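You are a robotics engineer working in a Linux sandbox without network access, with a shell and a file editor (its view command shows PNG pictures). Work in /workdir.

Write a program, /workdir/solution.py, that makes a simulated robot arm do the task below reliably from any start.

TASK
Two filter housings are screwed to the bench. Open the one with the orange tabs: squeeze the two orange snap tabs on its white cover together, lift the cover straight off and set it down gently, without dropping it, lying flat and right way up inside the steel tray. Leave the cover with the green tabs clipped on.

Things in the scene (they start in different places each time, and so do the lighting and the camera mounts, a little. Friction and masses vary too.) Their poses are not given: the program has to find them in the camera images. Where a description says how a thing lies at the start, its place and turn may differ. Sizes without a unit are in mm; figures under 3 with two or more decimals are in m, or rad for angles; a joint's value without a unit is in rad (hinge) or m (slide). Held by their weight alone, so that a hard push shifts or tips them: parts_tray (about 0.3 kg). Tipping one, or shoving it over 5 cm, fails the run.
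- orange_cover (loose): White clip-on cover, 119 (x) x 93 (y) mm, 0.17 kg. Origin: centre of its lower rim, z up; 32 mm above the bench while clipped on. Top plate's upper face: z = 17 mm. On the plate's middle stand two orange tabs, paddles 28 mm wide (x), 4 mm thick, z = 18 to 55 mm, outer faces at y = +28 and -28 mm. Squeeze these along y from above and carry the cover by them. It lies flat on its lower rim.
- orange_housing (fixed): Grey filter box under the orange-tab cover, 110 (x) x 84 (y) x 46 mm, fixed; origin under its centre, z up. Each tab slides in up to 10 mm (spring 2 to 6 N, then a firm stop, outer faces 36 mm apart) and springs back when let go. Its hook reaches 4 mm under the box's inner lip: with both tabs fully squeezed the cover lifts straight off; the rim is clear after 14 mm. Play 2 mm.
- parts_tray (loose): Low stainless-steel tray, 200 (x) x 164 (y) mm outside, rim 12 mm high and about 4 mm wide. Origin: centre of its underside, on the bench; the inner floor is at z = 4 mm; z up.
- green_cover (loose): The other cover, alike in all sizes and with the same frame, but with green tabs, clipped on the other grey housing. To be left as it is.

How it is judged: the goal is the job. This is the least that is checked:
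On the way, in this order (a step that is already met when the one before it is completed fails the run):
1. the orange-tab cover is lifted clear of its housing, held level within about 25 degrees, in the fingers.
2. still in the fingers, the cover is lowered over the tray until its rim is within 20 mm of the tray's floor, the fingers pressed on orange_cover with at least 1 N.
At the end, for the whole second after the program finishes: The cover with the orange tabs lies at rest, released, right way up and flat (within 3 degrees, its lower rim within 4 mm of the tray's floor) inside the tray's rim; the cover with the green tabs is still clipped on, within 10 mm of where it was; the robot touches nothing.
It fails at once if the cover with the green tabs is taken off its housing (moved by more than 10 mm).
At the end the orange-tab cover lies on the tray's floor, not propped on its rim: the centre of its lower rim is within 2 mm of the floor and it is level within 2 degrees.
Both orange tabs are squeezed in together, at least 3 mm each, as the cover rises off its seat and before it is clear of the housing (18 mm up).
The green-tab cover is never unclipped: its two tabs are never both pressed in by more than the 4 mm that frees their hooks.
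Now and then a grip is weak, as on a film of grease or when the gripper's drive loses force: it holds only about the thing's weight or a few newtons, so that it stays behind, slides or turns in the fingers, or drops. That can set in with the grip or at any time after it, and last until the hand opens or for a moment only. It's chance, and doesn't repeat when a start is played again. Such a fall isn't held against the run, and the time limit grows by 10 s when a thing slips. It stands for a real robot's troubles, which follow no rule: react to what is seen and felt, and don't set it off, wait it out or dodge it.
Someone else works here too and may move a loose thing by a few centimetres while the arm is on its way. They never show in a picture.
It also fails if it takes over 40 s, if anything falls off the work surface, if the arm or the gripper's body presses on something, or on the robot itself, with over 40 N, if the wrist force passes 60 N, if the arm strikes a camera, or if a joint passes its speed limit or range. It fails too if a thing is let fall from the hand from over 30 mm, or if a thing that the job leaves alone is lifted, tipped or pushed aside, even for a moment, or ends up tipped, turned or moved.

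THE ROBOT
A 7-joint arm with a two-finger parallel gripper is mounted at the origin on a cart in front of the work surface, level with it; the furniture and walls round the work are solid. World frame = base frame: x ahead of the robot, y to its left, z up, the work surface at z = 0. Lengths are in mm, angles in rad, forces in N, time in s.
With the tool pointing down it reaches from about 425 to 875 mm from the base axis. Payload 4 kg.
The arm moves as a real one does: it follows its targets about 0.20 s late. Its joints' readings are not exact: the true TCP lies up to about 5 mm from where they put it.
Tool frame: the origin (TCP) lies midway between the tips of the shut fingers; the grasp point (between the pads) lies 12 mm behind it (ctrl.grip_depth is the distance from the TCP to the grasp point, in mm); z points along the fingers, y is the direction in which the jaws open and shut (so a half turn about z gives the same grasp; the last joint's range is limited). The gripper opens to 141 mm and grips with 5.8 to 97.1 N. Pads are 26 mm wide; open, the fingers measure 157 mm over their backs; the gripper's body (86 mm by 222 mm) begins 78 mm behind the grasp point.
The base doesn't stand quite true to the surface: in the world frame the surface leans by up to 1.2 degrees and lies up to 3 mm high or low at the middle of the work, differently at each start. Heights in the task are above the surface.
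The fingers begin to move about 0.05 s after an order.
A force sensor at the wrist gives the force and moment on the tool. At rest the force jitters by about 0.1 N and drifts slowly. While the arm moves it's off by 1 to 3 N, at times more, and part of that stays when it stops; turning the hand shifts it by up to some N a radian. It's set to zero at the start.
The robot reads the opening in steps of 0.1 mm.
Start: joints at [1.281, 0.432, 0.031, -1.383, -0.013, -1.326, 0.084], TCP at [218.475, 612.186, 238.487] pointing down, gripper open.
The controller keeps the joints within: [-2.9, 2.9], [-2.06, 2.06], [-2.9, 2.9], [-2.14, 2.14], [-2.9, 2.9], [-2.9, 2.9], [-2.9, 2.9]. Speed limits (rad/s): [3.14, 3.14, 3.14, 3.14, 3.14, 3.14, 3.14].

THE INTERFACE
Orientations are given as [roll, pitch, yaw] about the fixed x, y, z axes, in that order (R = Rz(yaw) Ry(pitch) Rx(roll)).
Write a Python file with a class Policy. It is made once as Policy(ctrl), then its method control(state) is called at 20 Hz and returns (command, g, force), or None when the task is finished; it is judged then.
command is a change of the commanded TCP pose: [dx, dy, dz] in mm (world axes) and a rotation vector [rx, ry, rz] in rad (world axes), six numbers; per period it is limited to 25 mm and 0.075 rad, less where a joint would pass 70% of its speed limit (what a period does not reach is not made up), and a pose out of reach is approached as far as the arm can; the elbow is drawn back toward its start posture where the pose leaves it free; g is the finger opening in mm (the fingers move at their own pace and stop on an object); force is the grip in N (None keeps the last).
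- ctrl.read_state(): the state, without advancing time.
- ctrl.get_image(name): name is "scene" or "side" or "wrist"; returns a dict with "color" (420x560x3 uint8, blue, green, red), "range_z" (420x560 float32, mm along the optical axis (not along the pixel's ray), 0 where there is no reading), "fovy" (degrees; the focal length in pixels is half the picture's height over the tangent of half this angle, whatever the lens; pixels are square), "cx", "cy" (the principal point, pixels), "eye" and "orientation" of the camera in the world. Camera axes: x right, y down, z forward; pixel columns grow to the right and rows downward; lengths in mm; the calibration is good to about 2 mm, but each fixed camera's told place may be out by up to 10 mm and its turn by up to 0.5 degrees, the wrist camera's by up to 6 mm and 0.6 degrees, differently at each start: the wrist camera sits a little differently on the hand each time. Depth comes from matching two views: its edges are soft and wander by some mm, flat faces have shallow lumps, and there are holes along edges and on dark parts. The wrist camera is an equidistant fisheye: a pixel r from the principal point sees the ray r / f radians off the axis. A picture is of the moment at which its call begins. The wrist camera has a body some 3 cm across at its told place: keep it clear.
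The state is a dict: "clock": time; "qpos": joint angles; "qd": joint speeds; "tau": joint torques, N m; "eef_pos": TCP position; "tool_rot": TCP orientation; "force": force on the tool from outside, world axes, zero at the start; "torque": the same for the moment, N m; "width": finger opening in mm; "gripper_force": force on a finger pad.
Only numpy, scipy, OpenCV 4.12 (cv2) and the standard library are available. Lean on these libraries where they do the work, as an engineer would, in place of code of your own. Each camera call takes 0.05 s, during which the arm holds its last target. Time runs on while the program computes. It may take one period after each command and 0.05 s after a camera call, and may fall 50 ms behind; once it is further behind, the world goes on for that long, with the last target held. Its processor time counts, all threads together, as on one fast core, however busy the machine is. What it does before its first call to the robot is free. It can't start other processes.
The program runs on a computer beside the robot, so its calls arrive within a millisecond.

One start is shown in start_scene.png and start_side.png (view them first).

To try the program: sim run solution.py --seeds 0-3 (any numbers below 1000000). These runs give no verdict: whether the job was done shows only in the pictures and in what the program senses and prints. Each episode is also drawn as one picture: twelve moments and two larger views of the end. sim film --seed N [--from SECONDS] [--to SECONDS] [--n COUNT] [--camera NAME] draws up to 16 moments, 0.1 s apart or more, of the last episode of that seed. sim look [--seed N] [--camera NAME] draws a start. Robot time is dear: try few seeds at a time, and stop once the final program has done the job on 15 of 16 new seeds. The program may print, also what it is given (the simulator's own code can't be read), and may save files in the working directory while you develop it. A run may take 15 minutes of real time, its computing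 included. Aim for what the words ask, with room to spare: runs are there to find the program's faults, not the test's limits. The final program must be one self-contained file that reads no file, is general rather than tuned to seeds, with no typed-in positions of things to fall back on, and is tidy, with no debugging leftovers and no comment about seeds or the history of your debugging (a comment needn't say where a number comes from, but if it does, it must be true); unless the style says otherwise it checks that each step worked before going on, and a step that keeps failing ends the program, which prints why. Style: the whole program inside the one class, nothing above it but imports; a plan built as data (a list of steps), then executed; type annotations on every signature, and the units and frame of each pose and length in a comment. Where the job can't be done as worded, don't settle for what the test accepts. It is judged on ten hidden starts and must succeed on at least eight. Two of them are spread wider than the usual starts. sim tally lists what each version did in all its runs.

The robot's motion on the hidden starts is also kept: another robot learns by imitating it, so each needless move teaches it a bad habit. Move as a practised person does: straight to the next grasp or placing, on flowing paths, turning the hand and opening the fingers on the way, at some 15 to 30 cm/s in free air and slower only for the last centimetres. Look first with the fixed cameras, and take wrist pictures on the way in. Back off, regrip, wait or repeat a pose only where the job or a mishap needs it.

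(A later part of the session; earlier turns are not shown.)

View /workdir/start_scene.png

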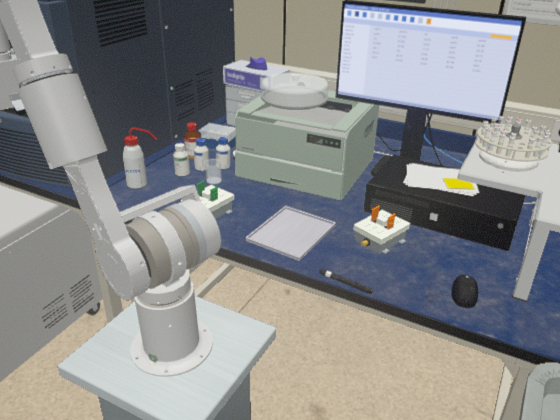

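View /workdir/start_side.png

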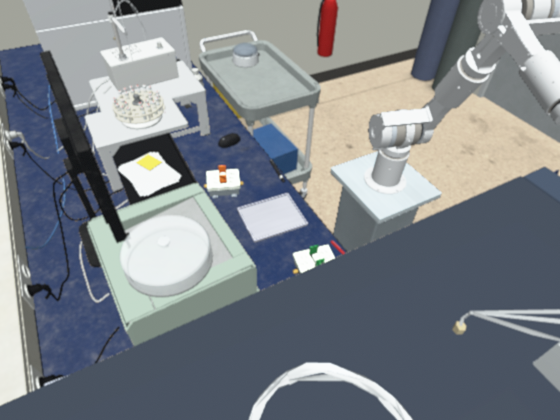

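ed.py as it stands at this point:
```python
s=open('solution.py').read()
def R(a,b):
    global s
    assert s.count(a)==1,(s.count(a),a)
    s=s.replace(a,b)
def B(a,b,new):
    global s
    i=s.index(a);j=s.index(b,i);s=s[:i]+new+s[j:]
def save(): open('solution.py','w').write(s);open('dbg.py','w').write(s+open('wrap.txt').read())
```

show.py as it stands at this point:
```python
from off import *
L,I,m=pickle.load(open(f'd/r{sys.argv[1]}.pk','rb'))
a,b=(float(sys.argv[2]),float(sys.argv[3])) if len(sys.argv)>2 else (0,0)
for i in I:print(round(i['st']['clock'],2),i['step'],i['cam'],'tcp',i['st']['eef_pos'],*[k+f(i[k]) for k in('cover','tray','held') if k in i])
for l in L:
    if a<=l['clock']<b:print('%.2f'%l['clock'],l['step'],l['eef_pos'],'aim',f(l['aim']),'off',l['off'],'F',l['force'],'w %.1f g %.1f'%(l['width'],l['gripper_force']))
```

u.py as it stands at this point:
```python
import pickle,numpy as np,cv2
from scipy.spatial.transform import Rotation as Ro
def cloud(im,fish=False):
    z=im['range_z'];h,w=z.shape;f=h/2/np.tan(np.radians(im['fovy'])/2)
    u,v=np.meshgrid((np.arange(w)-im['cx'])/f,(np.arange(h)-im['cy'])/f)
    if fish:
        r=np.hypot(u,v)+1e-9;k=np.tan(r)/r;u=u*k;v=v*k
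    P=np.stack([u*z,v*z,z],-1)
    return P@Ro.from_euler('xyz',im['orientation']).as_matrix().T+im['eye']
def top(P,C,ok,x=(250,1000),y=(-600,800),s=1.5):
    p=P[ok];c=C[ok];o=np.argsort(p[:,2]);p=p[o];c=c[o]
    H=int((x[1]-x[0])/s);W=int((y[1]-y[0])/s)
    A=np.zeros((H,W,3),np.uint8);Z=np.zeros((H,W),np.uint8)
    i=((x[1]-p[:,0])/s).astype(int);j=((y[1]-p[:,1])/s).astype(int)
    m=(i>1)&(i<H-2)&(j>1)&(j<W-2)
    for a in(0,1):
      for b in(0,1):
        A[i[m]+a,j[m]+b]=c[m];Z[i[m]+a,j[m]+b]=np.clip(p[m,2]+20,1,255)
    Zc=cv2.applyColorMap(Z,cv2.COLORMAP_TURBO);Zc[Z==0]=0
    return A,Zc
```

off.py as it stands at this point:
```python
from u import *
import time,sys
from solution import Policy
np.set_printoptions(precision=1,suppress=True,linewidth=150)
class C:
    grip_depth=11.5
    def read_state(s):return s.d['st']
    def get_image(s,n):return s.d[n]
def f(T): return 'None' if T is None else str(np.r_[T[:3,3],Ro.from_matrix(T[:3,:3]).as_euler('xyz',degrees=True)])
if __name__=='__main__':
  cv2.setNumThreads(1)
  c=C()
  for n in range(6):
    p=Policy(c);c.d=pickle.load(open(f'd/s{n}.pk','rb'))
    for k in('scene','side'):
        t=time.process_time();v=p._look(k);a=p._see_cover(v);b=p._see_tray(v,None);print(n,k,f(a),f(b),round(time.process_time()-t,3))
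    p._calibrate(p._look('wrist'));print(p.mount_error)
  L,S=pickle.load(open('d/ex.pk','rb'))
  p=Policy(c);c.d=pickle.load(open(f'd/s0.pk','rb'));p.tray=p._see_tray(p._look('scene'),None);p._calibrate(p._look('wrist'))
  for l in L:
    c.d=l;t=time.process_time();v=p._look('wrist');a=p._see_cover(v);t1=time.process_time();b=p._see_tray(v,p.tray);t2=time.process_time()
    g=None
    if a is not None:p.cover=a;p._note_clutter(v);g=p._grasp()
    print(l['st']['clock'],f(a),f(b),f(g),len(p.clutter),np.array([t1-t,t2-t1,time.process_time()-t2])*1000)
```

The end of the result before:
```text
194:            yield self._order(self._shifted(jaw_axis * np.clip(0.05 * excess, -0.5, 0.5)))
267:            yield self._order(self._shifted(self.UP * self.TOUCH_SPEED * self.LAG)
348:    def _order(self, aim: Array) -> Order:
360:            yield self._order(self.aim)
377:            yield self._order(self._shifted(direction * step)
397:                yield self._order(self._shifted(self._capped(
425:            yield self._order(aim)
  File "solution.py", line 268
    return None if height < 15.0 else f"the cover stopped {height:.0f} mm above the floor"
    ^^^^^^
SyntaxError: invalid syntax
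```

```bash
cd /workdir; python3 - <<'E'
from ed import *
R("self.TOUCH_SPEED * self.LAG)\n","self.TOUCH_SPEED * self.LAG))\n")
R("self._shifted(direction * step)\n","self._shifted(direction * step))\n")
R("self.aim[:3, 3], 20.0))\n","self.aim[:3, 3], 20.0)))\n")
save()
E
python3 -m py_compile solution.py && sim run dbg.py --seeds 1-4
```

```text
seed 1: ran (11.5 s)
  peaks (forces smoothed over 0.04 s; joint_speed as a share of its limit): {'wrist_N': 16.49, 'joint_speed': 0.43}
  printed:
    3.9 s, reach: the wrist camera has not seen the cover
    Done: the orange-tab cover lies in the tray.
    log 56365 mount [-2.1, -3.0, 0.0] [(0.0, 'survey'), (0.1, 'find cover'), (0.1, 'reach'), (3.85, 'find cover'), (4.65, 'reach'), (5.75, 'squeeze'), (6.2, 'lift'), (6.8, 'carry'), (8.65, 'set down'), (9.1, 'release'), (10.1, 'inspect')]
seed 2: ran (9.3 s)
  peaks (forces smoothed over 0.04 s; joint_speed as a share of its limit): {'wrist_N': 11.63, 'joint_speed': 0.26}; upsets: ['parts_tray was moved 19 mm at 5.0 s']
  printed:
    Done: the orange-tab cover lies in the tray.
    log 60278 mount [-4.1, 2.0, 0.0] [(0.0, 'survey'), (0.1, 'find cover'), (0.1, 'reach'), (3.4, 'squeeze'), (3.85, 'lift'), (4.45, 'carry'), (6.4, 'set down'), (6.9, 'release'), (7.9, 'inspect')]
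seed 3: ran (11.3 s)
  peaks (forces smoothed over 0.04 s; joint_speed as a share of its limit): {'wrist_N': 10.92, 'joint_speed': 0.26}; upsets: ['parts_tray was moved 25 mm at 2.0 s']
  printed:
    Done: the orange-tab cover lies in the tray.
    log 60415 mount [0.5, 1.0, 0.0] [(0.0, 'survey'), (0.1, 'find cover'), (0.1, 'reach'), (5.05, 'squeeze'), (5.5, 'lift'), (6.1, 'carry'), (8.4, 'set down'), (8.9, 'release'), (9.9, 'inspect')]
seed 4: ran (9.3 s)
  peaks (forces smoothed over 0.04 s; joint_speed as a share of its limit): {'wrist_N': 12.85, 'joint_speed': 0.3}
  printed:
    Done: the orange-tab cover lies in the tray.
    log 57447 mount [1.8, 1.0, 0.0] [(0.0, 'survey'), (0.1, 'find cover'), (0.1, 'reach'), (3.55, 'squeeze'), (4.0, 'lift'), (4.6, 'carry'), (6.4, 'set down'), (6.9, 'release'), (7.9, 'inspect')]
seed 1 drawn, picture: /workdir/pics/film_12_1.png
seed 2 drawn, picture: /workdir/pics/film_12_2.png
seed 3 drawn, picture: /workdir/pics/film_12_3.png
seed 4 drawn, picture: /workdir/pics/film_12_4.png
4 run
```

```bash
cd /workdir; python3 show.py 56365 5.4 6.9;python3 show.py 60278 6 7.4; python3 show.py 60415 4.7 5.8; python3 -c "
from u import *
L,I,m=pickle.load(open('d/r56365.pk','rb'))
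ims=[i['wrist']['color'][:320] for i in I if 'wrist' in i][1:10]
cv2.imwrite('pics/m.png',np.vstack([np.hstack(ims[i:i+3]) for i in range(0,9,3)]))"
```

View /workdir/pics/m.png

```text
0.0 survey scene tcp [214.4 613.8 238.3] cover[ 476.5 -156.9   33.     0.     0.    68.4] tray[544.4  14.8   4.1   0.2   0.8  -6.5]
0.05 survey wrist tcp [214.9 613.7 238.3]
1.8 reach wrist tcp [351.3 293.1 215.3] coverNone
2.15 reach wrist tcp [381.2 213.4 205.4] coverNone
2.5 reach wrist tcp [408.3 132.5 195.7] coverNone
2.85 reach wrist tcp [429.7  50.4 180.3] coverNone
3.2 reach wrist tcp [448.5 -30.4 162. ] coverNone
3.55 reach wrist tcp [ 462.5 -102.9  140.8] coverNone
4.6 find cover wrist tcp [ 476.6 -156.4  137.2] cover[ 471.3 -153.6   31.3    1.3    0.5   68.9]
4.95 reach wrist tcp [ 477.4 -155.3  127.8] cover[ 471.6 -153.8   31.3    1.1    0.4   69.2]
6.75 lift wrist tcp [ 471.  -153.8   79.6] held[  -1.5   -0.3   30.  -179.6   -0.2   -0.4]
7.1 carry wrist tcp [ 479.6 -136.2   99.8] tray[535.4  17.6   1.7  -0.1   1.4  -4.3] held[  -1.5   -0.7   30.  -179.7   -0.1   -0.2]
7.45 carry wrist tcp [501.6 -84.2 104.9] tray[536.1  14.5   1.8   0.    1.4  -4.1] held[  -1.5   -0.3   30.1 -179.7    0.1   -0. ]
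7.8 carry wrist tcp [519.6 -28.3  93.4] tray[536.6  17.7   1.8   0.1   1.4  -4.5] held[  -1.5   -0.5   30.1 -179.8   -0.1   -0.1]
8.15 carry wrist tcp [533.6  10.8  70.9] tray[536.8  17.7   1.6   0.2   1.4  -4.5] held[  -1.5   -0.4   30.1 -179.8   -0.1   -0.2]
10.1 inspect wrist tcp [538.5  17.7  92.2] cover[536.9  17.8   2.    0.3   1.4  -4.6] tray[537.   18.1   1.7   0.2   1.4  -4.5]
5.40 reach [ 472.7 -154.    79.5] aim [ 472.3 -153.8   65.6 -178.9    0.4   69.2] off [ -0.5   0.2 -13.9] F [ 0.2 -0.4 -0.5] w 82.0 g 0.0
5.45 reach [ 472.6 -154.    75.9] aim [ 472.2 -153.8   64.  -178.9    0.4   69.2] off [ -0.4   0.2 -11.9] F [ 0.5 -0.2 -0.3] w 82.0 g 0.0
5.50 reach [ 472.5 -154.    72.8] aim [ 472.2 -153.8   62.8 -178.9    0.4   69.2] off [ -0.3   0.2 -10.1] F [ 0.3 -0.4 -0.1] w 82.0 g 0.0
5.55 reach [ 472.4 -154.    70.2] aim [ 472.2 -153.8   61.9 -178.9    0.4   69.2] off [-0.2  0.2 -8.3] F [ 0.8 -0.2  0.1] w 82.0 g 0.0
5.60 reach [ 472.3 -154.    67.9] aim [ 472.2 -153.8   61.4 -178.9    0.4   69.2] off [-0.2  0.2 -6.6] F [ 0.3  0.2 -0.3] w 82.0 g 0.0
5.65 reach [ 472.3 -154.    66. ] aim [ 472.2 -153.8   60.9 -178.9    0.4   69.2] off [-0.1  0.2 -5.2] F [ 0.5 -0.1 -0.5] w 82.0 g 0.0
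5.70 reach [ 472.2 -154.    64.5] aim [ 472.2 -153.8   60.8 -178.9    0.4   69.2] off [-0.1  0.2 -3.7] F [ 0.2 -0.2 -0.3] w 82.0 g 0.0
5.75 squeeze [ 472.2 -153.9   63.4] aim [ 472.2 -153.8   60.8 -178.9    0.4   69.2] off [-0.1  0.1 -2.6] F [ 0.4  0.3 -0.1] w 82.0 g 0.0
5.80 squeeze [ 472.2 -153.8   62.5] aim [ 472.2 -153.8   60.8 -178.9    0.4   69.2] off [-0.1  0.  -1.7] F [ 0.4 -0.1 -0.1] w 82.0 g 0.0
5.85 squeeze [ 472.2 -153.7   61.8] aim [ 472.2 -153.8   60.8 -178.9    0.4   69.2] off [-0.1 -0.1 -1.1] F [ 0.3 -0.1 -0.1] w 78.9 g 0.0
5.90 squeeze [ 472.3 -153.5   61.4] aim [ 472.2 -153.8   60.8 -178.9    0.4   69.2] off [-0.1 -0.2 -0.6] F [ 0.2 -0.  -0. ] w 73.3 g 0.0
5.95 squeeze [ 472.3 -153.4   61.2] aim [ 472.2 -153.8   60.8 -178.9    0.4   69.2] off [-0.2 -0.4 -0.4] F [ 0.1 -0.  -0. ] w 66.6 g 0.0
6.00 squeeze [ 472.3 -153.3   60.9] aim [ 472.2 -153.8   60.8 -178.9    0.4   69.2] off [-0.2 -0.5 -0.2] F [-0.  -0.2  0.1] w 59.6 g 0.0
6.05 squeeze [ 472.7 -153.5   60.9] aim [ 472.2 -153.8   60.8 -178.9    0.4   69.2] off [-0.5 -0.2 -0.1] F [ 1.  -0.1  1.1] w 52.7 g 2.9
6.10 squeeze [ 472.4 -153.4   60.9] aim [ 472.2 -153.8   60.8 -178.9    0.4   69.2] off [-0.2 -0.4 -0.1] F [0.2 0.4 4.5] w 45.6 g 4.3
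6.15 squeeze [ 472.6 -153.5   60.9] aim [ 472.2 -153.8   60.8 -178.9    0.4   69.2] off [-0.5 -0.3 -0.1] F [0.4 0.1 5.7] w 38.6 g 5.7
6.20 lift [ 473.1 -153.7   61.2] aim [ 472.2 -153.8   62.3 -178.9    0.4   69.2] off [-0.9 -0.1  1.1] F [ 1.1 -0.2  8.9] w 33.9 g 30.0
6.25 lift [ 473.1 -153.7   61.2] aim [ 472.2 -153.8   65.3 -178.9    0.4   69.2] off [-0.9 -0.1  4.1] F [-0.2  0.2 15.6] w 34.0 g 30.1
6.30 lift [ 473.1 -153.7   61.1] aim [ 472.3 -153.8   68.3 -178.9    0.4   69.2] off [-0.8 -0.1  7.2] F [-1.4  1.  18.7] w 34.2 g 30.1
6.35 lift [ 473.1 -153.7   61.2] aim [ 472.4 -153.8   71.3 -178.9    0.4   69.2] off [-0.8 -0.1 10.1] F [-0.7  0.1 11.2] w 34.0 g 30.1
6.40 lift [ 473.1 -153.7   61.4] aim [ 472.4 -153.8   74.3 -178.9    0.4   69.2] off [-0.7 -0.1 12.9] F [ 0.1 -0.3  0.9] w 33.7 g 30.0
6.45 lift [ 473.  -153.8   62. ] aim [ 472.5 -153.8   77.3 -178.9    0.4   69.2] off [-0.5 -0.  15.3] F [ 1.6 -0.3 -3.2] w 33.7 g 30.0
6.50 lift [ 471.4 -153.6   63.7] aim [ 472.5 -153.8   80.3 -178.9    0.4   69.2] off [ 1.2 -0.2 16.6] F [ 0.5 -0.5 -2. ] w 33.7 g 30.0
6.55 lift [ 470.8 -153.8   66.1] aim [ 472.6 -153.8   83.3 -178.9    0.4   69.2] off [ 1.8 -0.  17.2] F [ 1.6  0.1 -1.9] w 33.7 g 30.0
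6.60 lift [ 470.7 -154.1   69.4] aim [ 472.7 -153.8   86.3 -178.9    0.4   69.2] off [ 1.9  0.3 16.9] F [ 1.3 -0.3 -2.2] w 33.7 g 30.0
6.65 lift [ 470.8 -154.2   72.8] aim [ 472.7 -153.8   89.3 -178.9    0.4   69.2] off [ 1.9  0.4 16.5] F [ 0.9 -0.8 -1.7] w 33.7 g 30.0
6.70 lift [ 470.9 -154.    76.2] aim [ 472.8 -153.8   90.8 -178.9    0.4   69.2] off [ 1.8  0.2 14.5] F [-0.1 -1.  -1.2] w 33.7 g 30.0
6.75 carry [ 471.  -153.8   79.6] aim [ 476.  -146.7   99.  -179.     0.5   65. ] off [ 5.   7.1 19.4] F [ 0.5 -0.1 -1.4] w 33.7 g 30.0
6.85 carry [ 471.8 -153.8   85.6] aim [ 478.8 -140.2  101.4 -179.     0.5   62.1] off [ 7.  13.7 15.8] F [ 0.4  0.2 -1.6] w 33.7 g 30.0
0.0 survey scene tcp [217.8 611.2 233.1] cover[564.6 249.4  38.9   0.    0.  -29.8] tray[533.3  23.1   3.8   1.3  -0.4  -2.1]
0.05 survey wrist tcp [217.7 611.1 233. ]
0.6 reach wrist tcp [237.5 568.6 235.3] coverNone
0.95 reach wrist tcp [289.  503.6 228. ] cover[570.9 244.2  31.8   0.5   0.  -28.2]
1.3 reach wrist tcp [347.5 442.2 216.3] cover[567.1 245.7  31.3   0.2   0.2 -29.1]
1.65 reach wrist tcp [409.4 384.2 201.9] cover[569.  245.1  30.8   0.3   0.2 -29.4]
2.0 reach wrist tcp [468.6 326.8 176.4] cover[570.  245.4  30.6   0.5   0.3 -28.7]
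2.35 reach wrist tcp [525.4 277.7 148.2] cover[569.6 245.9  30.6   0.6   0.4 -28.9]
2.7 reach wrist tcp [561.  252.7 114.8] cover[570.2 246.2  30.8   0.6   0.4 -28.4]
4.4 lift wrist tcp [569.1 244.7  79.5] held[  -0.9    0.5   28.2 -179.8   -0.6    0.1]
4.75 carry wrist tcp [569.4 225.9 101.3] tray[532.   12.1  -0.    0.7   0.3  -1.6] held[  -0.9    0.2   28.3 -179.7   -0.6    0.2]
5.1 carry wrist tcp [556.6 148.8 103.4] tray[549.8   3.5  -0.3   0.7   0.2  -1.4] held[  -0.9    0.4   28.2 -179.8   -0.6    0.1]
5.45 carry wrist tcp [547.6  77.5  91.3] tray[548.9   4.5  -0.3   0.7   0.1  -1.5] held[  -0.9    0.3   28.1 -179.7   -0.8   -0. ]
5.8 carry wrist tcp [550.6  23.7  76.4] tray[549.1   4.8  -0.3   0.8   0.   -1.7] held[  -0.9    0.4   28.2 -179.9   -0.5   -0. ]
7.9 inspect wrist tcp [549.1   5.   88.1] cover[549.9   4.8   0.    0.7   0.1  -2.1] tray[548.9   3.6  -0.3   0.7   0.1  -1.7]
6.00 carry [551.2   7.1  62.4] aim [ 549.     4.5   40.5 -179.5   -0.3   -1.8] off [ -2.2  -2.6 -21.9] F [-0.4 -0.9 -1.8] w 34.0 g 30.0
6.05 carry [550.8   5.3  57.5] aim [ 549.     4.5   38.1 -179.5   -0.3   -1.7] off [ -1.8  -0.8 -19.5] F [-1.2 -0.6 -1.2] w 34.0 g 30.0
6.10 carry [550.1   4.3  52.9] aim [ 549.     4.5   36.  -179.5   -0.3   -1.7] off [ -1.1   0.2 -16.9] F [-1.  -0.6 -2.1] w 34.0 g 30.0
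6.15 carry [549.6   3.9  48.6] aim [ 549.     4.5   34.3 -179.5   -0.3   -1.7] off [ -0.6   0.6 -14.3] F [-0.8 -0.1 -2.2] w 34.0 g 30.0
6.20 carry [549.4   3.9  45. ] aim [ 549.     4.5   33.  -179.5   -0.3   -1.7] off [ -0.4   0.6 -12. ] F [-0.3 -0.3 -2.3] w 34.0 g 30.0
6.25 carry [549.3   4.2  41.8] aim [ 549.     4.5   32.  -179.5   -0.3   -1.7] off [-0.3  0.4 -9.8] F [-0.6 -1.1 -2. ] w 34.0 g 30.0
6.30 carry [549.1   4.7  39.1] aim [ 549.     4.5   31.3 -179.5   -0.3   -1.7] off [-0.1 -0.2 -7.8] F [-0.1 -0.8 -2.3] w 34.0 g 30.0
6.35 carry [549.1   5.5  36.9] aim [ 549.     4.5   31.3 -179.5   -0.3   -1.7] off [-0.1 -1.  -5.6] F [-0.6  0.  -2. ] w 34.0 g 30.0
6.40 set down [549.    6.6  35.1] aim [ 549.     4.5   30.6 -179.5   -0.3   -1.7] off [-0.  -2.  -4.5] F [-0.9 -0.8 -2.2] w 34.0 g 30.0
6.45 set down [548.9   7.9  33.8] aim [ 549.     4.5   29.9 -179.5   -0.3   -1.7] off [ 0.1 -3.4 -3.9] F [-0.4 -0.7 -1.6] w 34.0 g 30.0
6.50 set down [549.    8.4  32.8] aim [ 549.     4.5   29.2 -179.5   -0.3   -1.7] off [-0.  -3.9 -3.6] F [-0.6  0.1 -2.1] w 34.0 g 30.0
6.55 set down [549.    7.5  32. ] aim [ 549.     4.5   28.5 -179.5   -0.3   -1.7] off [-0.1 -3.  -3.5] F [-0.3 -0.7 -1.9] w 34.0 g 30.0
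6.60 set down [549.    6.9  31.2] aim [ 549.     4.5   27.8 -179.5   -0.3   -1.7] off [-0.  -2.3 -3.4] F [-0.9 -0.9 -2. ] w 34.0 g 30.0
6.65 set down [549.    6.4  30.5] aim [ 549.     4.5   27.1 -179.5   -0.3   -1.7] off [-0.  -1.9 -3.4] F [-0.7 -0.6 -2.1] w 34.0 g 30.0
6.70 set down [549.    6.   29.8] aim [ 549.     4.5   26.4 -179.5   -0.3   -1.7] off [-0.  -1.5 -3.4] F [-0.4 -0.3 -2. ] w 34.0 g 30.0
6.75 set down [549.    5.6  29. ] aim [ 549.     4.5   25.7 -179.5   -0.3   -1.7] off [ 0.  -1.1 -3.3] F [-0.2 -0.3 -1.9] w 34.0 g 30.0
6.80 set down [549.    5.4  28.4] aim [ 549.     4.5   25.  -179.5   -0.3   -1.7] off [-0.  -0.8 -3.4] F [-0.1 -0.1 -0.2] w 34.0 g 30.0
6.85 set down [549.1   5.3  28.2] aim [ 549.     4.5   27.8 -179.5   -0.3   -1.7] off [-0.1 -0.8 -0.4] F [-2.   0.3  6.6] w 34.2 g 30.0
6.90 release [549.3   5.2  28.2] aim [ 549.     4.5   27.8 -179.5   -0.3   -1.7] off [-0.3 -0.7 -0.3] F [-3.1  0.7 11.6] w 34.3 g 30.1
6.95 release [549.4   5.1  28.1] aim [ 549.     4.5   27.8 -179.5   -0.3   -1.7] off [-0.4 -0.6 -0.3] F [-3.1  0.8 12.1] w 34.3 g 30.1
7.00 release [549.5   5.   27.8] aim [ 549.     4.5   27.8 -179.5   -0.3   -1.7] off [-0.6 -0.5  0. ] F [-1.6 -0.2  6.7] w 37.6 g 5.4
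7.05 release [549.6   4.8  27.7] aim [ 549.     4.5   27.8 -179.5   -0.3   -1.7] off [-0.6 -0.3  0.1] F [-1.5 -0.3  5.6] w 43.2 g 4.3
7.10 release [549.6   4.8  27.7] aim [ 549.     4.5   27.8 -179.5   -0.3   -1.7] off [-0.6 -0.2  0.1] F [-1.1 -0.1  3.5] w 49.7 g 3.0
7.15 release [549.6   4.8  27.7] aim [ 549.     4.5   29.3 -179.5   -0.3   -1.7] off [-0.6 -0.3  1.7] F [-0.3  0.9  1.1] w 56.7 g 0.2
7.20 release [549.2   4.7  27.3] aim [ 549.     4.5   32.3 -179.5   -0.3   -1.7] off [-0.2 -0.2  5. ] F [-0.5 -0.4 -0.7] w 63.6 g 0.0
7.25 release [549.    4.5  27.3] aim [ 549.     4.5   36.8 -179.5   -0.3   -1.7] off [ 0.  -0.   9.5] F [-1.4 -0.5 -0. ] w 70.7 g 0.0
7.30 release [549.1   4.4  27.2] aim [ 549.     4.5   42.8 -179.5   -0.3   -1.7] off [-0.1  0.1 15.6] F [-0.4 -0.4 -0.4] w 77.4 g 0.0
7.35 release [548.6   4.4  27.5] aim [ 549.     4.5   50.3 -179.5   -0.3   -1.7] off [ 0.4  0.2 22.8] F [-0.7 -0.3 -1.5] w 80.4 g 0.0
0.0 survey scene tcp [218.8 613.2 238.3] cover[ 473.4 -275.8   28.6    0.     0.    18.6] tray[463.1  48.6  -1.2   0.   -1.3   2.7]
0.05 survey wrist tcp [218.8 613.2 238.3]
2.25 reach wrist tcp [392.7 189.  205. ] coverNone
2.6 reach wrist tcp [416.4 109.6 197. ] coverNone
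2.95 reach wrist tcp [433.6  26.4 183.5] coverNone
3.3 reach wrist tcp [449.5 -56.6 170. ] coverNone
3.65 reach wrist tcp [ 460.7 -140.5  153.7] cover[ 474.5 -271.9   27.1    0.6   -0.4   20.1]
4.0 reach wrist tcp [ 467.3 -213.5  133.1] cover[ 476.2 -274.    27.3    0.3   -0.9   20.1]
4.35 reach wrist tcp [ 470.6 -263.8  106.5] cover[ 476.8 -274.6   27.6    0.4   -1.    20.7]
6.05 lift wrist tcp [ 475.  -274.7   76.9] held[  -0.6    0.1   27.9 -179.9    0.2    0. ]
6.4 carry wrist tcp [ 476.3 -258.    97. ] tray[439.2  74.7   4.1   0.8  -0.8   3.9] held[ -0.6   0.3  27.9 180.    0.3   0. ]
6.75 carry wrist tcp [ 472.1 -178.6  102. ] trayNone held[ -0.6   0.3  27.9 179.9   0.4  -0. ]
7.1 carry wrist tcp [462.1 -92.4  99. ] trayNone held[  -0.6    0.4   27.9 -180.     0.4    0. ]
7.45 carry wrist tcp [451.2 -15.6  90.9] tray[439.7  61.9   1.9   0.7  -0.8   4. ] held[  -0.6   -0.2   27.8 -180.     0.4    0.1]
7.8 carry wrist tcp [445.1  38.8  77.9] tray[439.8  61.9   1.5   0.7  -0.8   4.2] held[  -0.6    0.3   27.8 -179.9    0.3    0.2]
9.9 inspect wrist tcp [438.9  61.1  89.1] cover[439.7  61.6   1.6   0.6  -0.8   3.3] tray[439.8  65.    1.4   0.6  -0.7   4. ]
4.70 reach [ 477.5 -274.7   75.8] aim [ 476.4 -274.9   61.3 -179.6   -1.    20.6] off [ -1.1  -0.3 -14.5] F [ 0.2 -0.3  0.1] w 82.0 g 0.0
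4.75 reach [ 477.6 -274.2   72. ] aim [ 476.4 -274.9   59.8 -179.6   -1.    20.6] off [ -1.2  -0.7 -12.1] F [ 0.1 -0.4 -0.5] w 82.0 g 0.0
4.80 reach [ 477.7 -273.8   68.8] aim [ 476.4 -274.9   58.8 -179.6   -1.    20.6] off [ -1.3  -1.2 -10. ] F [-0.1 -0.4 -1.1] w 82.0 g 0.0
4.85 reach [ 477.8 -273.4   66. ] aim [ 476.4 -274.9   58.  -179.6   -1.    20.6] off [-1.4 -1.6 -8. ] F [-0.2  0.1 -1. ] w 82.0 g 0.0
4.90 reach [ 478.  -272.8   63.8] aim [ 476.4 -274.9   57.5 -179.6   -1.    20.6] off [-1.6 -2.1 -6.3] F [-0.4 -0.2 -0.6] w 82.0 g 0.0
4.95 reach [ 478.3 -272.2   62. ] aim [ 476.4 -274.9   57.1 -179.6   -1.    20.6] off [-1.9 -2.8 -4.8] F [-0.6 -0.4 -0.5] w 82.0 g 0.0
5.00 reach [ 478.5 -271.7   60.5] aim [ 476.4 -274.9   57.1 -179.6   -1.    20.6] off [-2.1 -3.2 -3.4] F [ 0.5  0.3 -0.8] w 82.0 g 0.0
5.05 squeeze [ 478.  -272.5   59.4] aim [ 476.4 -274.9   57.1 -179.6   -1.    20.6] off [-1.6 -2.4 -2.3] F [ 0.  -0.7 -0.6] w 82.0 g 0.0
5.10 squeeze [ 477.5 -273.3   58.5] aim [ 476.4 -274.9   57.1 -179.6   -1.    20.6] off [-1.1 -1.7 -1.4] F [ 0.1 -0.9 -0.2] w 82.0 g 0.0
5.15 squeeze [ 477.1 -273.6   57.7] aim [ 476.4 -274.9   57.1 -179.6   -1.    20.6] off [-0.7 -1.3 -0.5] F [ 0.1 -0.4 -0.3] w 78.9 g 0.0
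5.20 squeeze [ 476.8 -274.    56.9] aim [ 476.4 -274.9   57.1 -179.6   -1.    20.6] off [-0.3 -1.   0.2] F [-0.  -0.5 -0.4] w 73.3 g 0.0
5.25 squeeze [ 476.4 -274.2   56.2] aim [ 476.4 -274.9   57.1 -179.6   -1.    20.6] off [ 0.  -0.7  1. ] F [ 0.1 -0.6 -0.2] w 66.6 g 0.0
5.30 squeeze [ 476.1 -274.4   55.5] aim [ 476.4 -274.9   57.1 -179.6   -1.    20.6] off [ 0.3 -0.5  1.6] F [ 0.1 -0.3 -0.5] w 59.6 g 0.0
5.35 squeeze [ 476.  -274.7   55.3] aim [ 476.4 -274.9   57.1 -179.6   -1.    20.6] off [ 0.4 -0.3  1.9] F [ 0.5 -0.2  1.2] w 52.7 g 3.0
5.40 squeeze [ 476.  -274.7   55.3] aim [ 476.4 -274.9   57.1 -179.6   -1.    20.6] off [ 0.4 -0.2  1.8] F [ 0.2 -0.1  0.7] w 45.6 g 4.3
5.45 squeeze [ 475.9 -274.6   55.4] aim [ 476.4 -274.9   57.1 -179.6   -1.    20.6] off [ 0.5 -0.3  1.8] F [ 0.3 -0.1 -0.6] w 38.6 g 5.7
5.50 lift [ 475.9 -274.7   56. ] aim [ 476.4 -275.    58.6 -179.6   -1.    20.6] off [ 0.5 -0.3  2.6] F [ 0.3 -0.1  2. ] w 33.7 g 29.7
5.55 lift [ 476.1 -275.    55.9] aim [ 476.4 -275.    61.6 -179.6   -1.    20.6] off [ 0.3 -0.   5.7] F [ 0.9 -0.9 -1.9] w 33.7 g 29.9
5.60 lift [ 475.9 -274.8   56.1] aim [ 476.3 -275.    64.6 -179.6   -1.    20.6] off [ 0.5 -0.2  8.6] F [-0.1 -0.2 -2. ] w 33.7 g 29.9
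5.65 lift [ 476.1 -274.9   56.8] aim [ 476.3 -275.1   67.6 -179.6   -1.    20.6] off [ 0.2 -0.2 10.9] F [ 0.1 -0.1 -2.2] w 33.7 g 29.9
5.70 lift [ 476.4 -275.2   58.2] aim [ 476.2 -275.1   70.6 -179.6   -1.    20.6] off [-0.2  0.1 12.4] F [ 0.5 -0.3 -1.6] w 33.7 g 29.9
5.75 lift [ 475.8 -274.9   60.1] aim [ 476.2 -275.1   73.6 -179.6   -1.    20.6] off [ 0.4 -0.2 13.6] F [ 0.3 -0.1 -1.7] w 33.7 g 29.9
```

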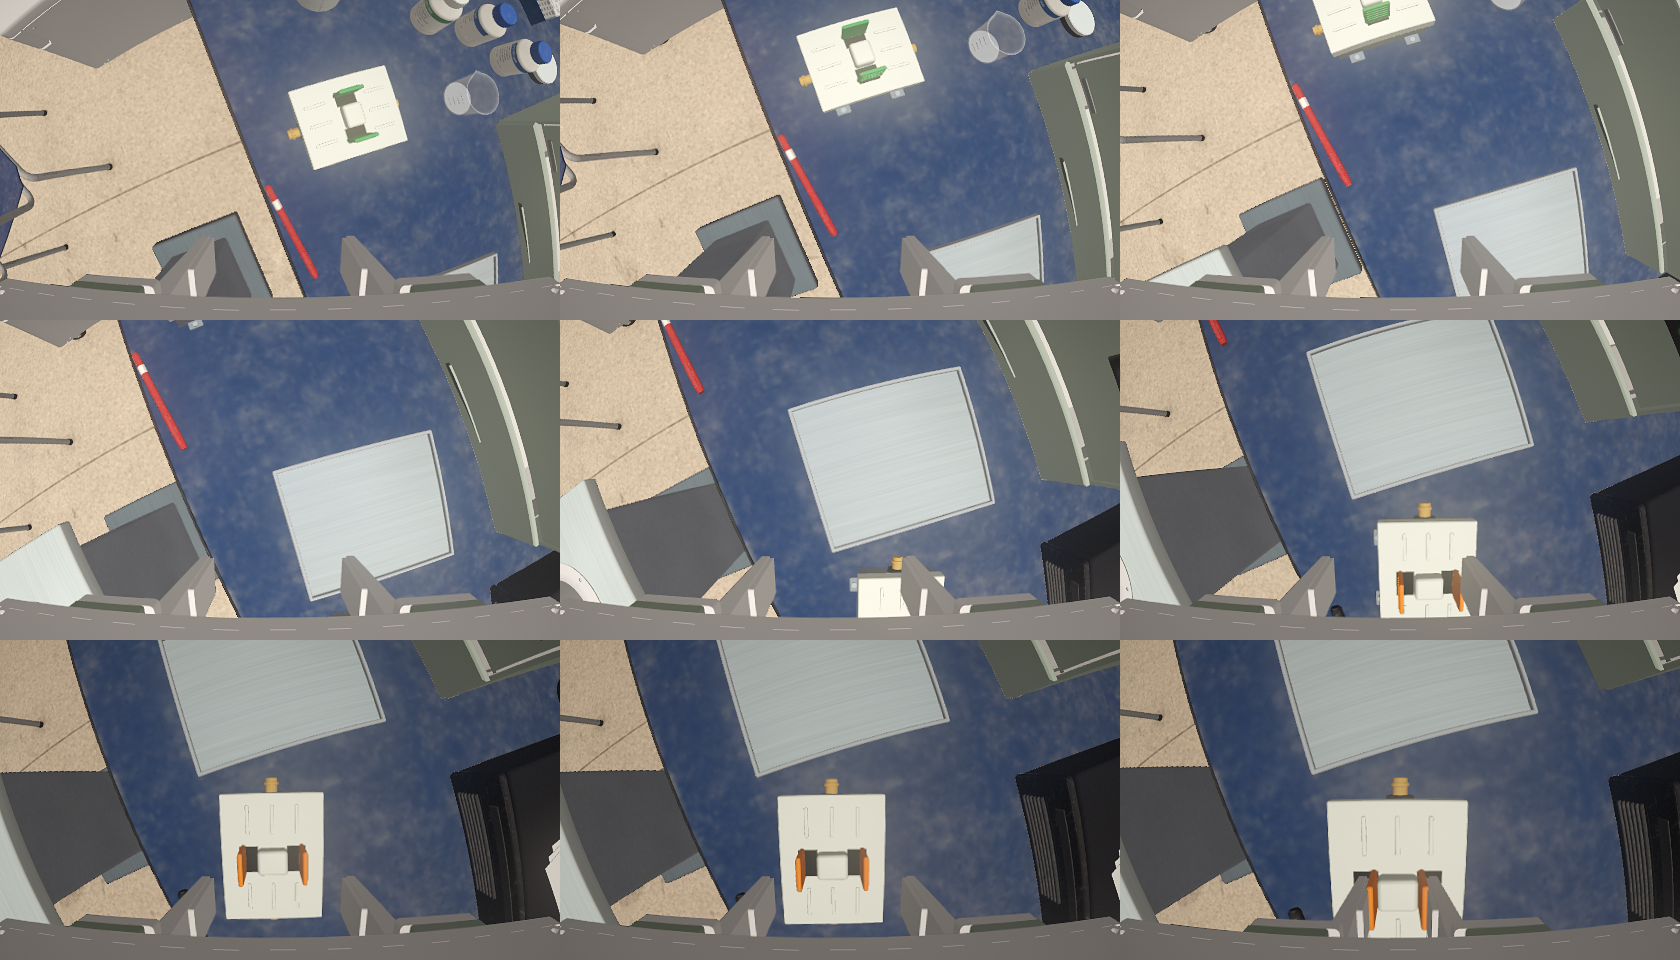

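```bash
cd /workdir; cat > rep.py <<'E'
from off import *
# replay chosen pictures: key:time ...
c=C();rows=[]
for a in sys.argv[1:]:
    k,t=a.split(':');L,I,m=pickle.load(open(f'd/r{k}.pk','rb'));j=np.argmin([abs(i['st']['clock']-float(t)) for i in I]);i=I[j]
    p=Policy(c);c.d=i;p.mount_error=m;v=p._look(i['cam']);img=i[i['cam']]['color'];o=p._fit_rectangle;B=[]
    def h(view,blob,out,*a):
        r=o(view,blob,out,*a);B.append((blob,out));print('  rect',blob.sum(),f(r));return r
    p._fit_rectangle=h
    tr=[x['tray'] for x in I[:j] if x.get('tray') is not None]
    print(a,f(p._see_cover(v)) if 'cover' in i else f(p._see_tray(v,tr[-1])))
    i2=img.copy()
    for b,out in B[:1]: i2[b]=(0,200,0);i2[b&out]=(0,0,255)
    i2[v.orange]=(255,0,255)
    rows.append(cv2.resize(np.hstack([img,i2])[:330],None,fx=1.5,fy=1.5))
cv2.imwrite('pics/m.png',np.vstack(rows))
E
python3 rep.py 56365:3.55 60415:6.4 60415:6.75 60415:9.9
```

View /workdir/pics/m.png

```text
  rect 5937 None
  rect 5936 None
56365:3.55 None
  rect 9812 [439.2  74.7   4.    0.8  -0.8   3.9]
60415:6.4 [439.2  74.7   4.    0.8  -0.8   3.9]
  rect 19100 None
60415:6.75 None
  rect 11234 [439.5  61.4  18.6   0.7  -0.8   3.3]
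60415:9.9 [439.8  61.6   1.6   0.7  -0.8   3.3]
```

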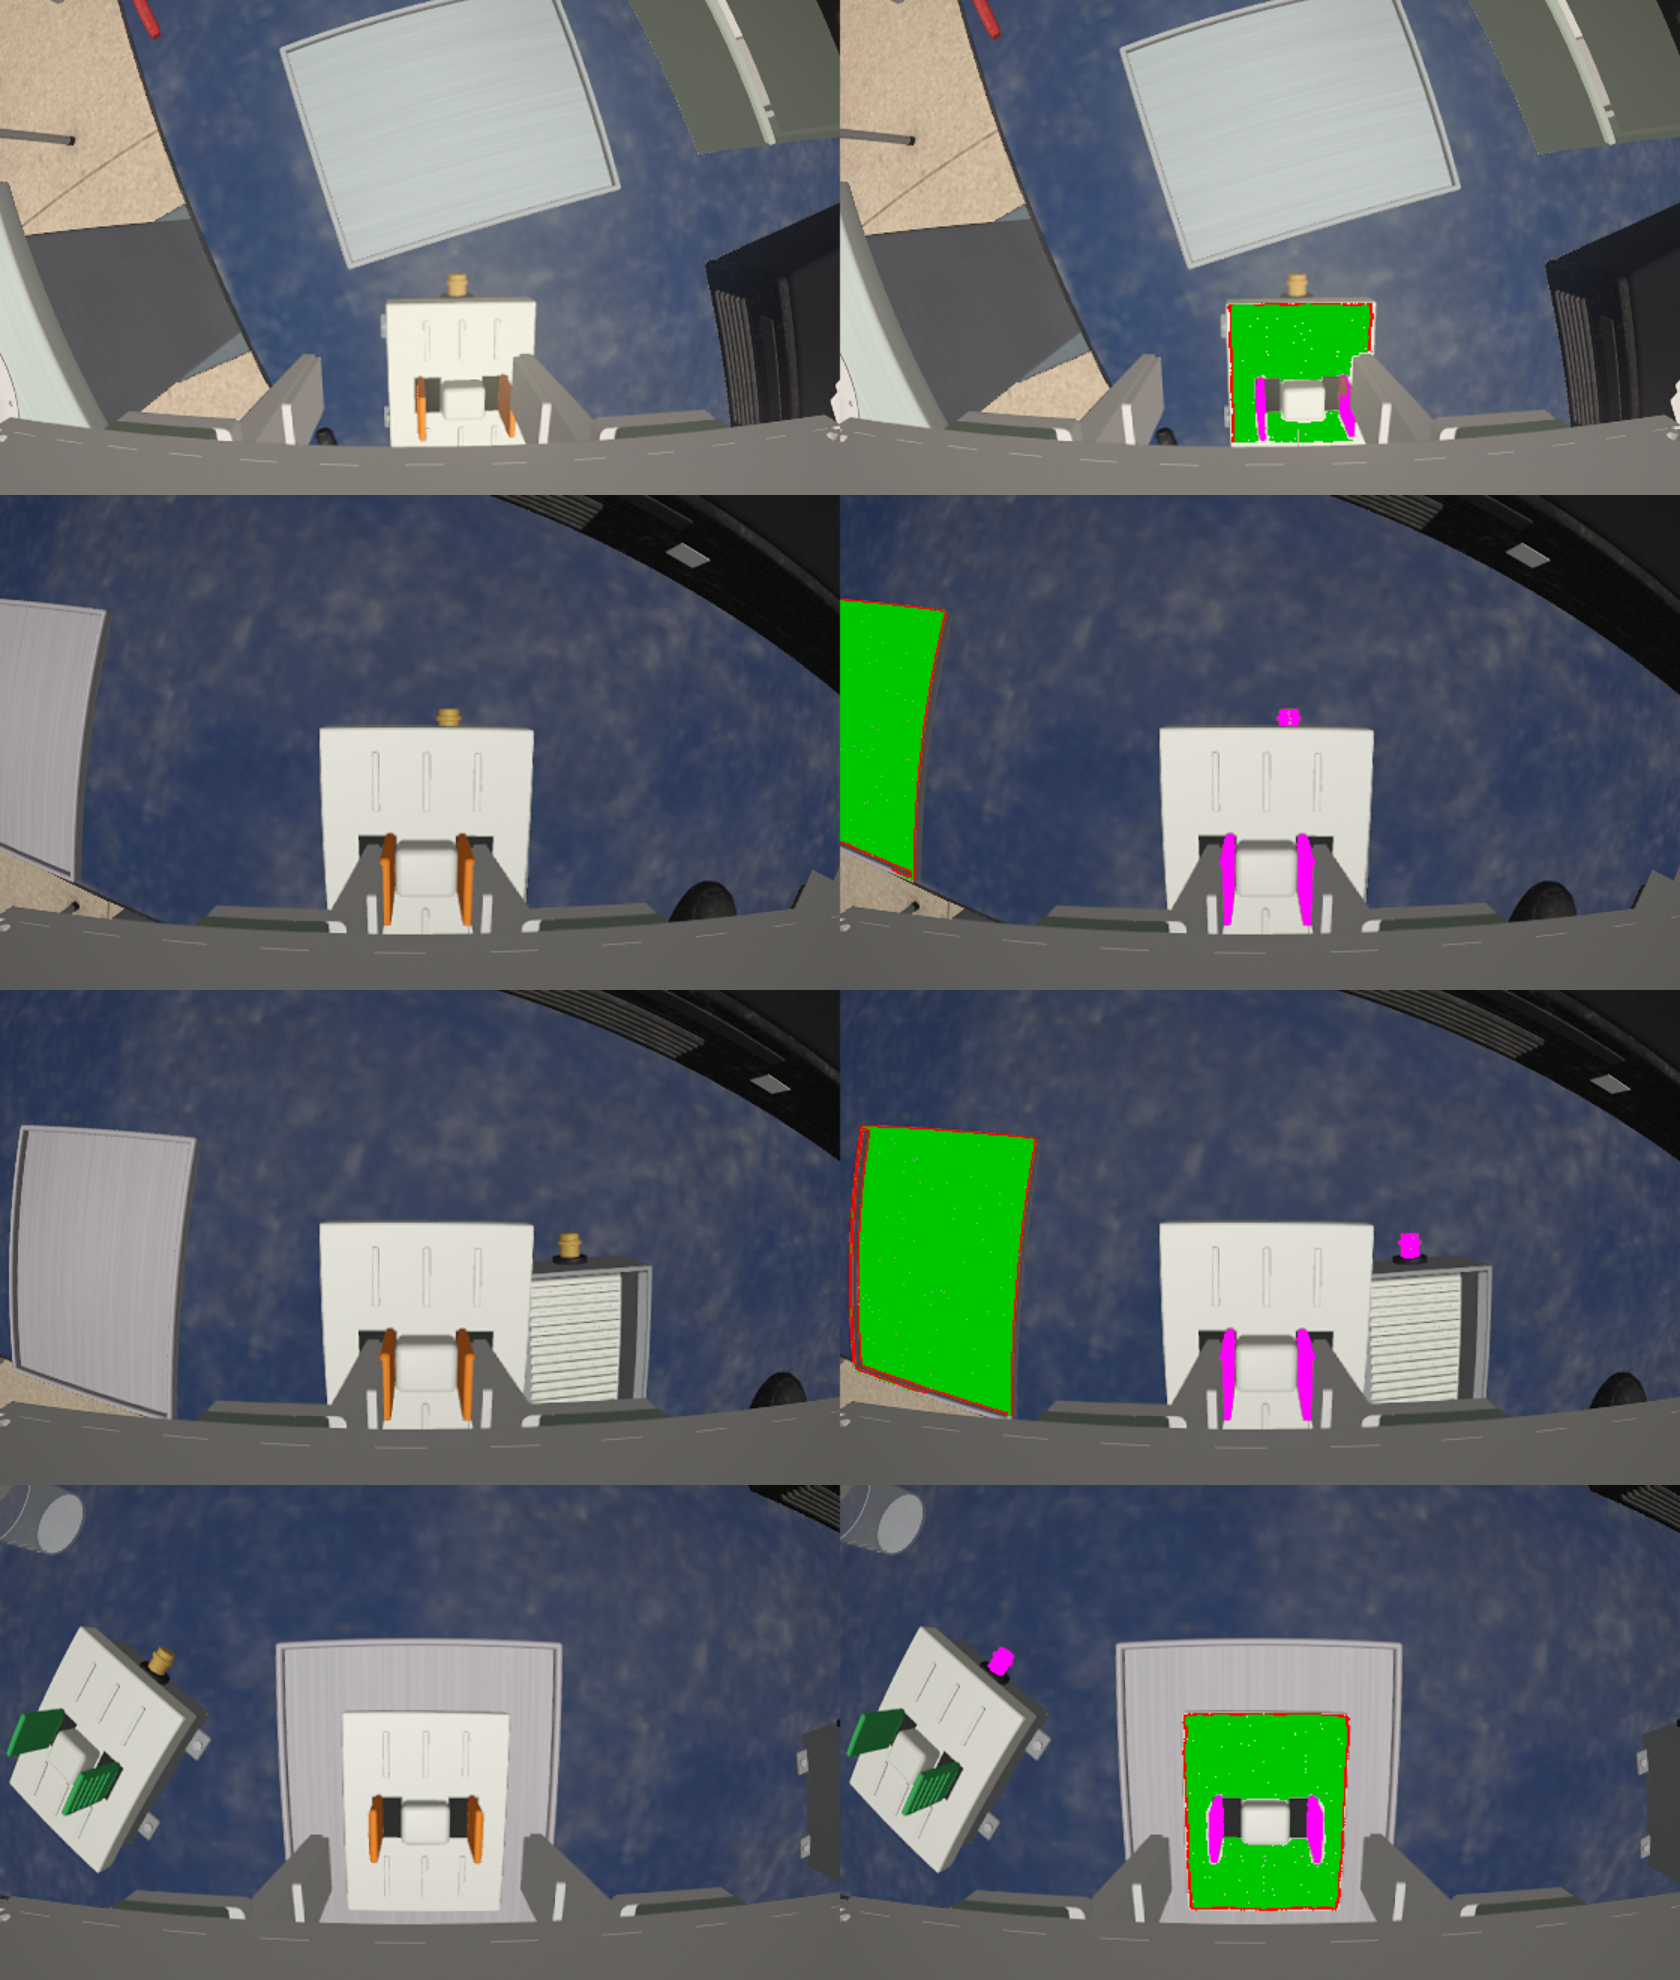

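```bash
cd /workdir; python3 - <<'E'
from ed import *
R('''        beside = self._grown(flat & ~bright, 1)
''','''        if view.close:
            bright |= height > 3.5  # the walls look dark
        beside = self._grown(flat & ~bright, 1)
''')
R('''        def misfit(centre: Any, yaw: Any) -> np.ndarray:
''','''        def misfit(centre: Any, yaw: Any, inset: float = 0.0) -> np.ndarray:
''')
R("            return np.where(edge, gap, np.maximum(gap, 0))","            return np.where(edge, gap + inset, np.maximum(gap, 0))")
B("        fit = least_squares(","        local = (hits.mean",'''        # Fine: soft depth edges pull the outline inward, so that inset (mm) is fitted too.
        fit = least_squares(lambda p: np.append(misfit(p[0] + 1j * p[1], p[2], p[3]), p[3] - 1.0),
                            [centres[best].real, centres[best].imag, yaws[best], 1.0],
                            loss="soft_l1", x_scale=[1, 1, 0.02, 1], max_nfev=15)
        x, y, yaw, inset = fit.x

        good = np.abs(fit.fun[:-1]) < (3.5 if view.close else 9.0)
''')
R("if not enough or good[edge].mean() < 0.75:","if not enough or good[edge].mean() < 0.75 or abs(inset) > 6.0:")
R("(6, 130, 60)","(6, 110, 60)")
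B("        grasp = self._grasp()\n\n        def steer","    def _squeeze",'''        def target() -> np.ndarray:
            # Until the wrist camera has seen the cover, stay above the tabs.
            return self._pose(self.UP * (0.0 if self.cover_exact else 55.0)) @ self._grasp()

        goal = target()

        def steer() -> None:
            nonlocal goal
            distance = np.linalg.norm(goal[:3, 3] - self.aim[:3, 3])  # mm
            if 12 < distance < 450 and self._picture_due(None if self.cover_exact or distance > 150 else 0.2):
                view = self._look("wrist")
                self._spot_cover(view)
                self._note_clutter(view)
                goal = target()

        problem = yield from self._travel(
            lambda: goal, steer, axis=self.cover[:3, 2], straight=32.0, arch=95.0)
        if problem:
            return problem
        if not self.cover_exact:
            return "the wrist camera has not seen the cover"
        yield from self._hold(0.8, lambda: self._tracking_error() < 4.0)
        return None if self._tracking_error() < 8.0 else "the hand did not get to the tabs"

''')
R("self._picture_due(None if self.cover_exact or distance > 150 else 0.2):","self._picture_due(not self.cover_exact and distance < 100):")
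B("    def _picture_due","    def _look",'''    def _picture_due(self, urgent: bool = False) -> bool:
        return self.state["clock"] - self.looked_at >= self.LOOK_EVERY / (2 if urgent else 1) - 1e-6

''')
R('''        rest = self.state["force"].copy()
        jaw_axis''','''        self.rest_force = self.state["force"]
        jaw_axis''')
R('(self.state["force"] - rest) @ jaw_axis','(self.state["force"] - self.rest_force) @ jaw_axis')
R('''        rest = self.state["force"].copy()

        def snagged() -> Optional[str]:
            if np.linalg.norm(self.state["force"] - rest) > 1.5 * self.BUMP:
''','''
        def snagged() -> Optional[str]:
            load = self.state["force"] - self.rest_force
            if -load[2] > self.BUMP or np.linalg.norm(load) > 2.5 * self.BUMP:
''')
R("        self.opening = self.OPEN  # mm\n","        self.opening = self.OPEN  # mm\n        self.rest_force = np.zeros(3)  # wrist force before the fingers shut, N, world frame\n")
save()
E
cat > rall.py <<'E'
from off import *
import glob
c=C()
for k in sys.argv[1:]:
    L,I,m=pickle.load(open(f'd/r{k}.pk','rb'));p=Policy(c);p.mount_error=m;tr=None;print(k)
    for i in I:
        c.d=i;v=p._look(i['cam']);o=''
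        if 'cover' in i:o+=' cover'+f(p._see_cover(v))
        if 'tray' in i:
            t=p._see_tray(v,tr if v.close else None);o+=' tray'+f(t);tr=t if t is not None else tr
        if i.get('held') is not None:
            e=v.tool@i['held'];h=p._fit_cover(v,(e@[0,0,17,1])[:3],e);o+=' held'+f(None if h is None else np.linalg.inv(v.tool)@h)
        if o not in('',' coverNone'):print(' %.2f'%i['st']['clock'],i['cam'],o)
E
python3 rall.py 56365 60415 59392 57447
```

```text
56365
 0.00 scene  cover[ 473.6 -157.2   32.8    0.     0.    68.1] tray[544.2  15.    4.3   0.2   0.8  -6.2]
 3.55 wrist  cover[ 471.8 -152.2   31.2    1.     0.6   68.7]
 4.60 wrist  cover[ 471.6 -153.1   31.3    1.4    0.4   69. ]
 4.95 wrist  cover[ 471.5 -153.4   31.3    1.4    0.5   69.3]
 6.75 wrist  held[   0.1   -0.3   30.1 -179.7   -0.1   -0.1]
 7.10 wrist  tray[536.1  17.7   1.8  -0.1   1.3  -4.5] held[   0.1   -0.3   30.1 -179.7   -0.1   -0.3]
 7.45 wrist  tray[536.3  17.8   1.8   0.    1.4  -4.5] held[  -0.    -0.4   30.  -179.6   -0.2   -0. ]
 7.80 wrist  tray[536.6  17.7   1.8   0.1   1.4  -4.6] held[  -0.    -0.3   30.1 -179.9   -0.1   -0.2]
 8.15 wrist  tray[537.   17.9   1.7   0.1   1.5  -4.6] held[   0.1   -0.4   30.1 -179.7   -0.1   -0.2]
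 10.10 wrist  cover[537.1  17.7   2.    0.1   1.3  -4.4] tray[537.1  18.2   1.8   0.2   1.4  -4.6]
60415
 0.00 scene  cover[ 472.6 -275.1   28.3    0.     0.    19.1] tray[462.7  48.   -1.6  -0.   -1.4   3.4]
 3.65 wrist  cover[ 476.7 -272.2   27.1    0.7   -0.5   20. ]
 4.00 wrist  cover[ 476.9 -273.2   27.3    0.4   -1.    19.8]
 4.35 wrist  cover[ 476.9 -273.6   27.6    0.4   -1.    20.1]
 6.05 wrist  held[  1.3  -0.1  27.9 179.9   0.3   0.2]
 6.40 wrist  tray[440.2  68.7   4.    0.7  -0.8   4.1] held[   1.3   -0.1   27.9 -180.     0.4    0.2]
 6.75 wrist  tray[440.5  67.4   3.4   0.7  -0.7   3.7] held[   1.4   -0.1   27.8 -179.9    0.3    0.4]
 7.10 wrist  tray[440.6  66.2   2.5   0.7  -0.8   3.7] held[  1.3  -0.1  27.9 180.    0.5   0.2]
 7.45 wrist  tray[439.6  65.4   1.9   0.7  -0.7   3.6] held[  1.4  -0.1  27.8 180.    0.3   0.3]
 7.80 wrist  tray[440.1  65.4   1.6   0.7  -0.7   3.6] held[   1.3    0.    27.8 -179.9    0.3    0.2]
 9.90 wrist  cover[440.1  61.8   1.6   0.7  -0.7   3.4] tray[440.3  65.4   1.4   0.7  -0.7   3.8]
59392
 0.00 scene  coverNone tray[505.8  61.9  13.    1.    0.4  -3.8]
 0.80 wrist  cover[468.7 372.4  37.3   0.3   0.7  -4.8]
 1.15 wrist  cover[468.9 371.9  37.7   0.8   0.7  -4.5]
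 1.50 wrist  cover[469.4 371.4  38.5   0.7   0.8  -4.7]
 1.85 wrist  cover[470.8 370.6  39.3   0.9   0.6  -4.6]
 2.20 wrist  cover[471.8 370.   39.4   1.1   0.5  -4.7]
 2.55 wrist  cover[471.3 369.2  39.    1.    0.6  -4.7]
 4.65 wrist  cover[471.8 369.5  39.1   1.    0.7  -5. ]
 5.60 wrist  cover[471.3 369.7  39.2   1.1   0.6  -4.5]
 5.95 wrist  cover[471.8 369.5  39.3   1.    0.5  -4.7]
 7.70 wrist  held[  -5.1   -0.2   26.7 -179.8   -9.6   -0.3]
 8.05 wrist  tray[506.8  68.5   5.3   1.1   0.5  -2.7] held[  -5.1   -0.4   26.7 -179.8   -9.6   -0.4]
 8.40 wrist  tray[507.7  69.7   6.1   1.1   0.5  -2.6] held[  -5.2   -0.2   26.6 -179.7  -10.    -0.5]
 8.75 wrist  tray[506.4  69.9   6.9   1.1   0.5  -2.7] held[  -5.    -0.3   26.6 -179.8   -9.8   -0.4]
 9.10 wrist  tray[504.8  70.2   7.4   1.1   0.4  -2.7] held[  -5.1   -0.2   26.7 -179.6   -9.6   -0.7]
 9.45 wrist  tray[504.7  69.6   7.7   1.2   0.4  -2.7] held[  -5.2   -0.3   26.6 -179.8   -9.6   -0.3]
 11.15 wrist  cover[506.3  72.4   8.2   1.1   0.5  -2.5] tray[504.6  69.9   8.    1.1   0.4  -2.8]
57447
 0.00 scene  cover[564.4 190.2  29.3   0.    0.  -43.9] tray[469.    7.    4.6  -0.4   0.8  -5.3]
 1.15 wrist  cover[567.2 192.3  25.2  -1.2   0.6 -42.6]
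 1.50 wrist  cover[566.6 191.5  25.2  -1.2   0.6 -42.3]
 1.85 wrist  cover[566.1 190.8  25.4  -1.1   0.8 -42.3]
 2.20 wrist  cover[566.4 189.8  25.8  -0.7   0.8 -42.2]
 2.55 wrist  cover[566.4 189.3  26.2  -0.7   0.9 -42.3]
 2.90 wrist  cover[566.5 188.9  26.6  -0.8   1.  -42.1]
 4.55 wrist  held[   4.6   -0.3   27.9 -179.5   -0.1    0.1]
 4.90 wrist  tray[468.1   2.9   0.    0.1   1.1  -5. ] held[   4.4   -0.3   27.9 -179.6   -0.1   -0.1]
 5.25 wrist  tray[468.6   2.6   0.4   0.1   1.1  -4.9] held[   4.4   -0.3   27.8 -179.5   -0.1   -0.1]
 5.60 wrist  tray[467.5   3.7   0.8   0.1   1.1  -4.7] held[   4.5   -0.3   27.9 -179.5    0.1   -0. ]
 5.95 wrist  tray[466.7   3.6   0.9   0.    1.1  -4.7] held[   4.7   -0.5   27.9 -179.5    0.1    0.3]
 7.90 wrist  cover[469.1   4.1   1.2  -0.1   1.1  -5.1] tray[467.    3.8   1.    0.    1.1  -4.7]
```

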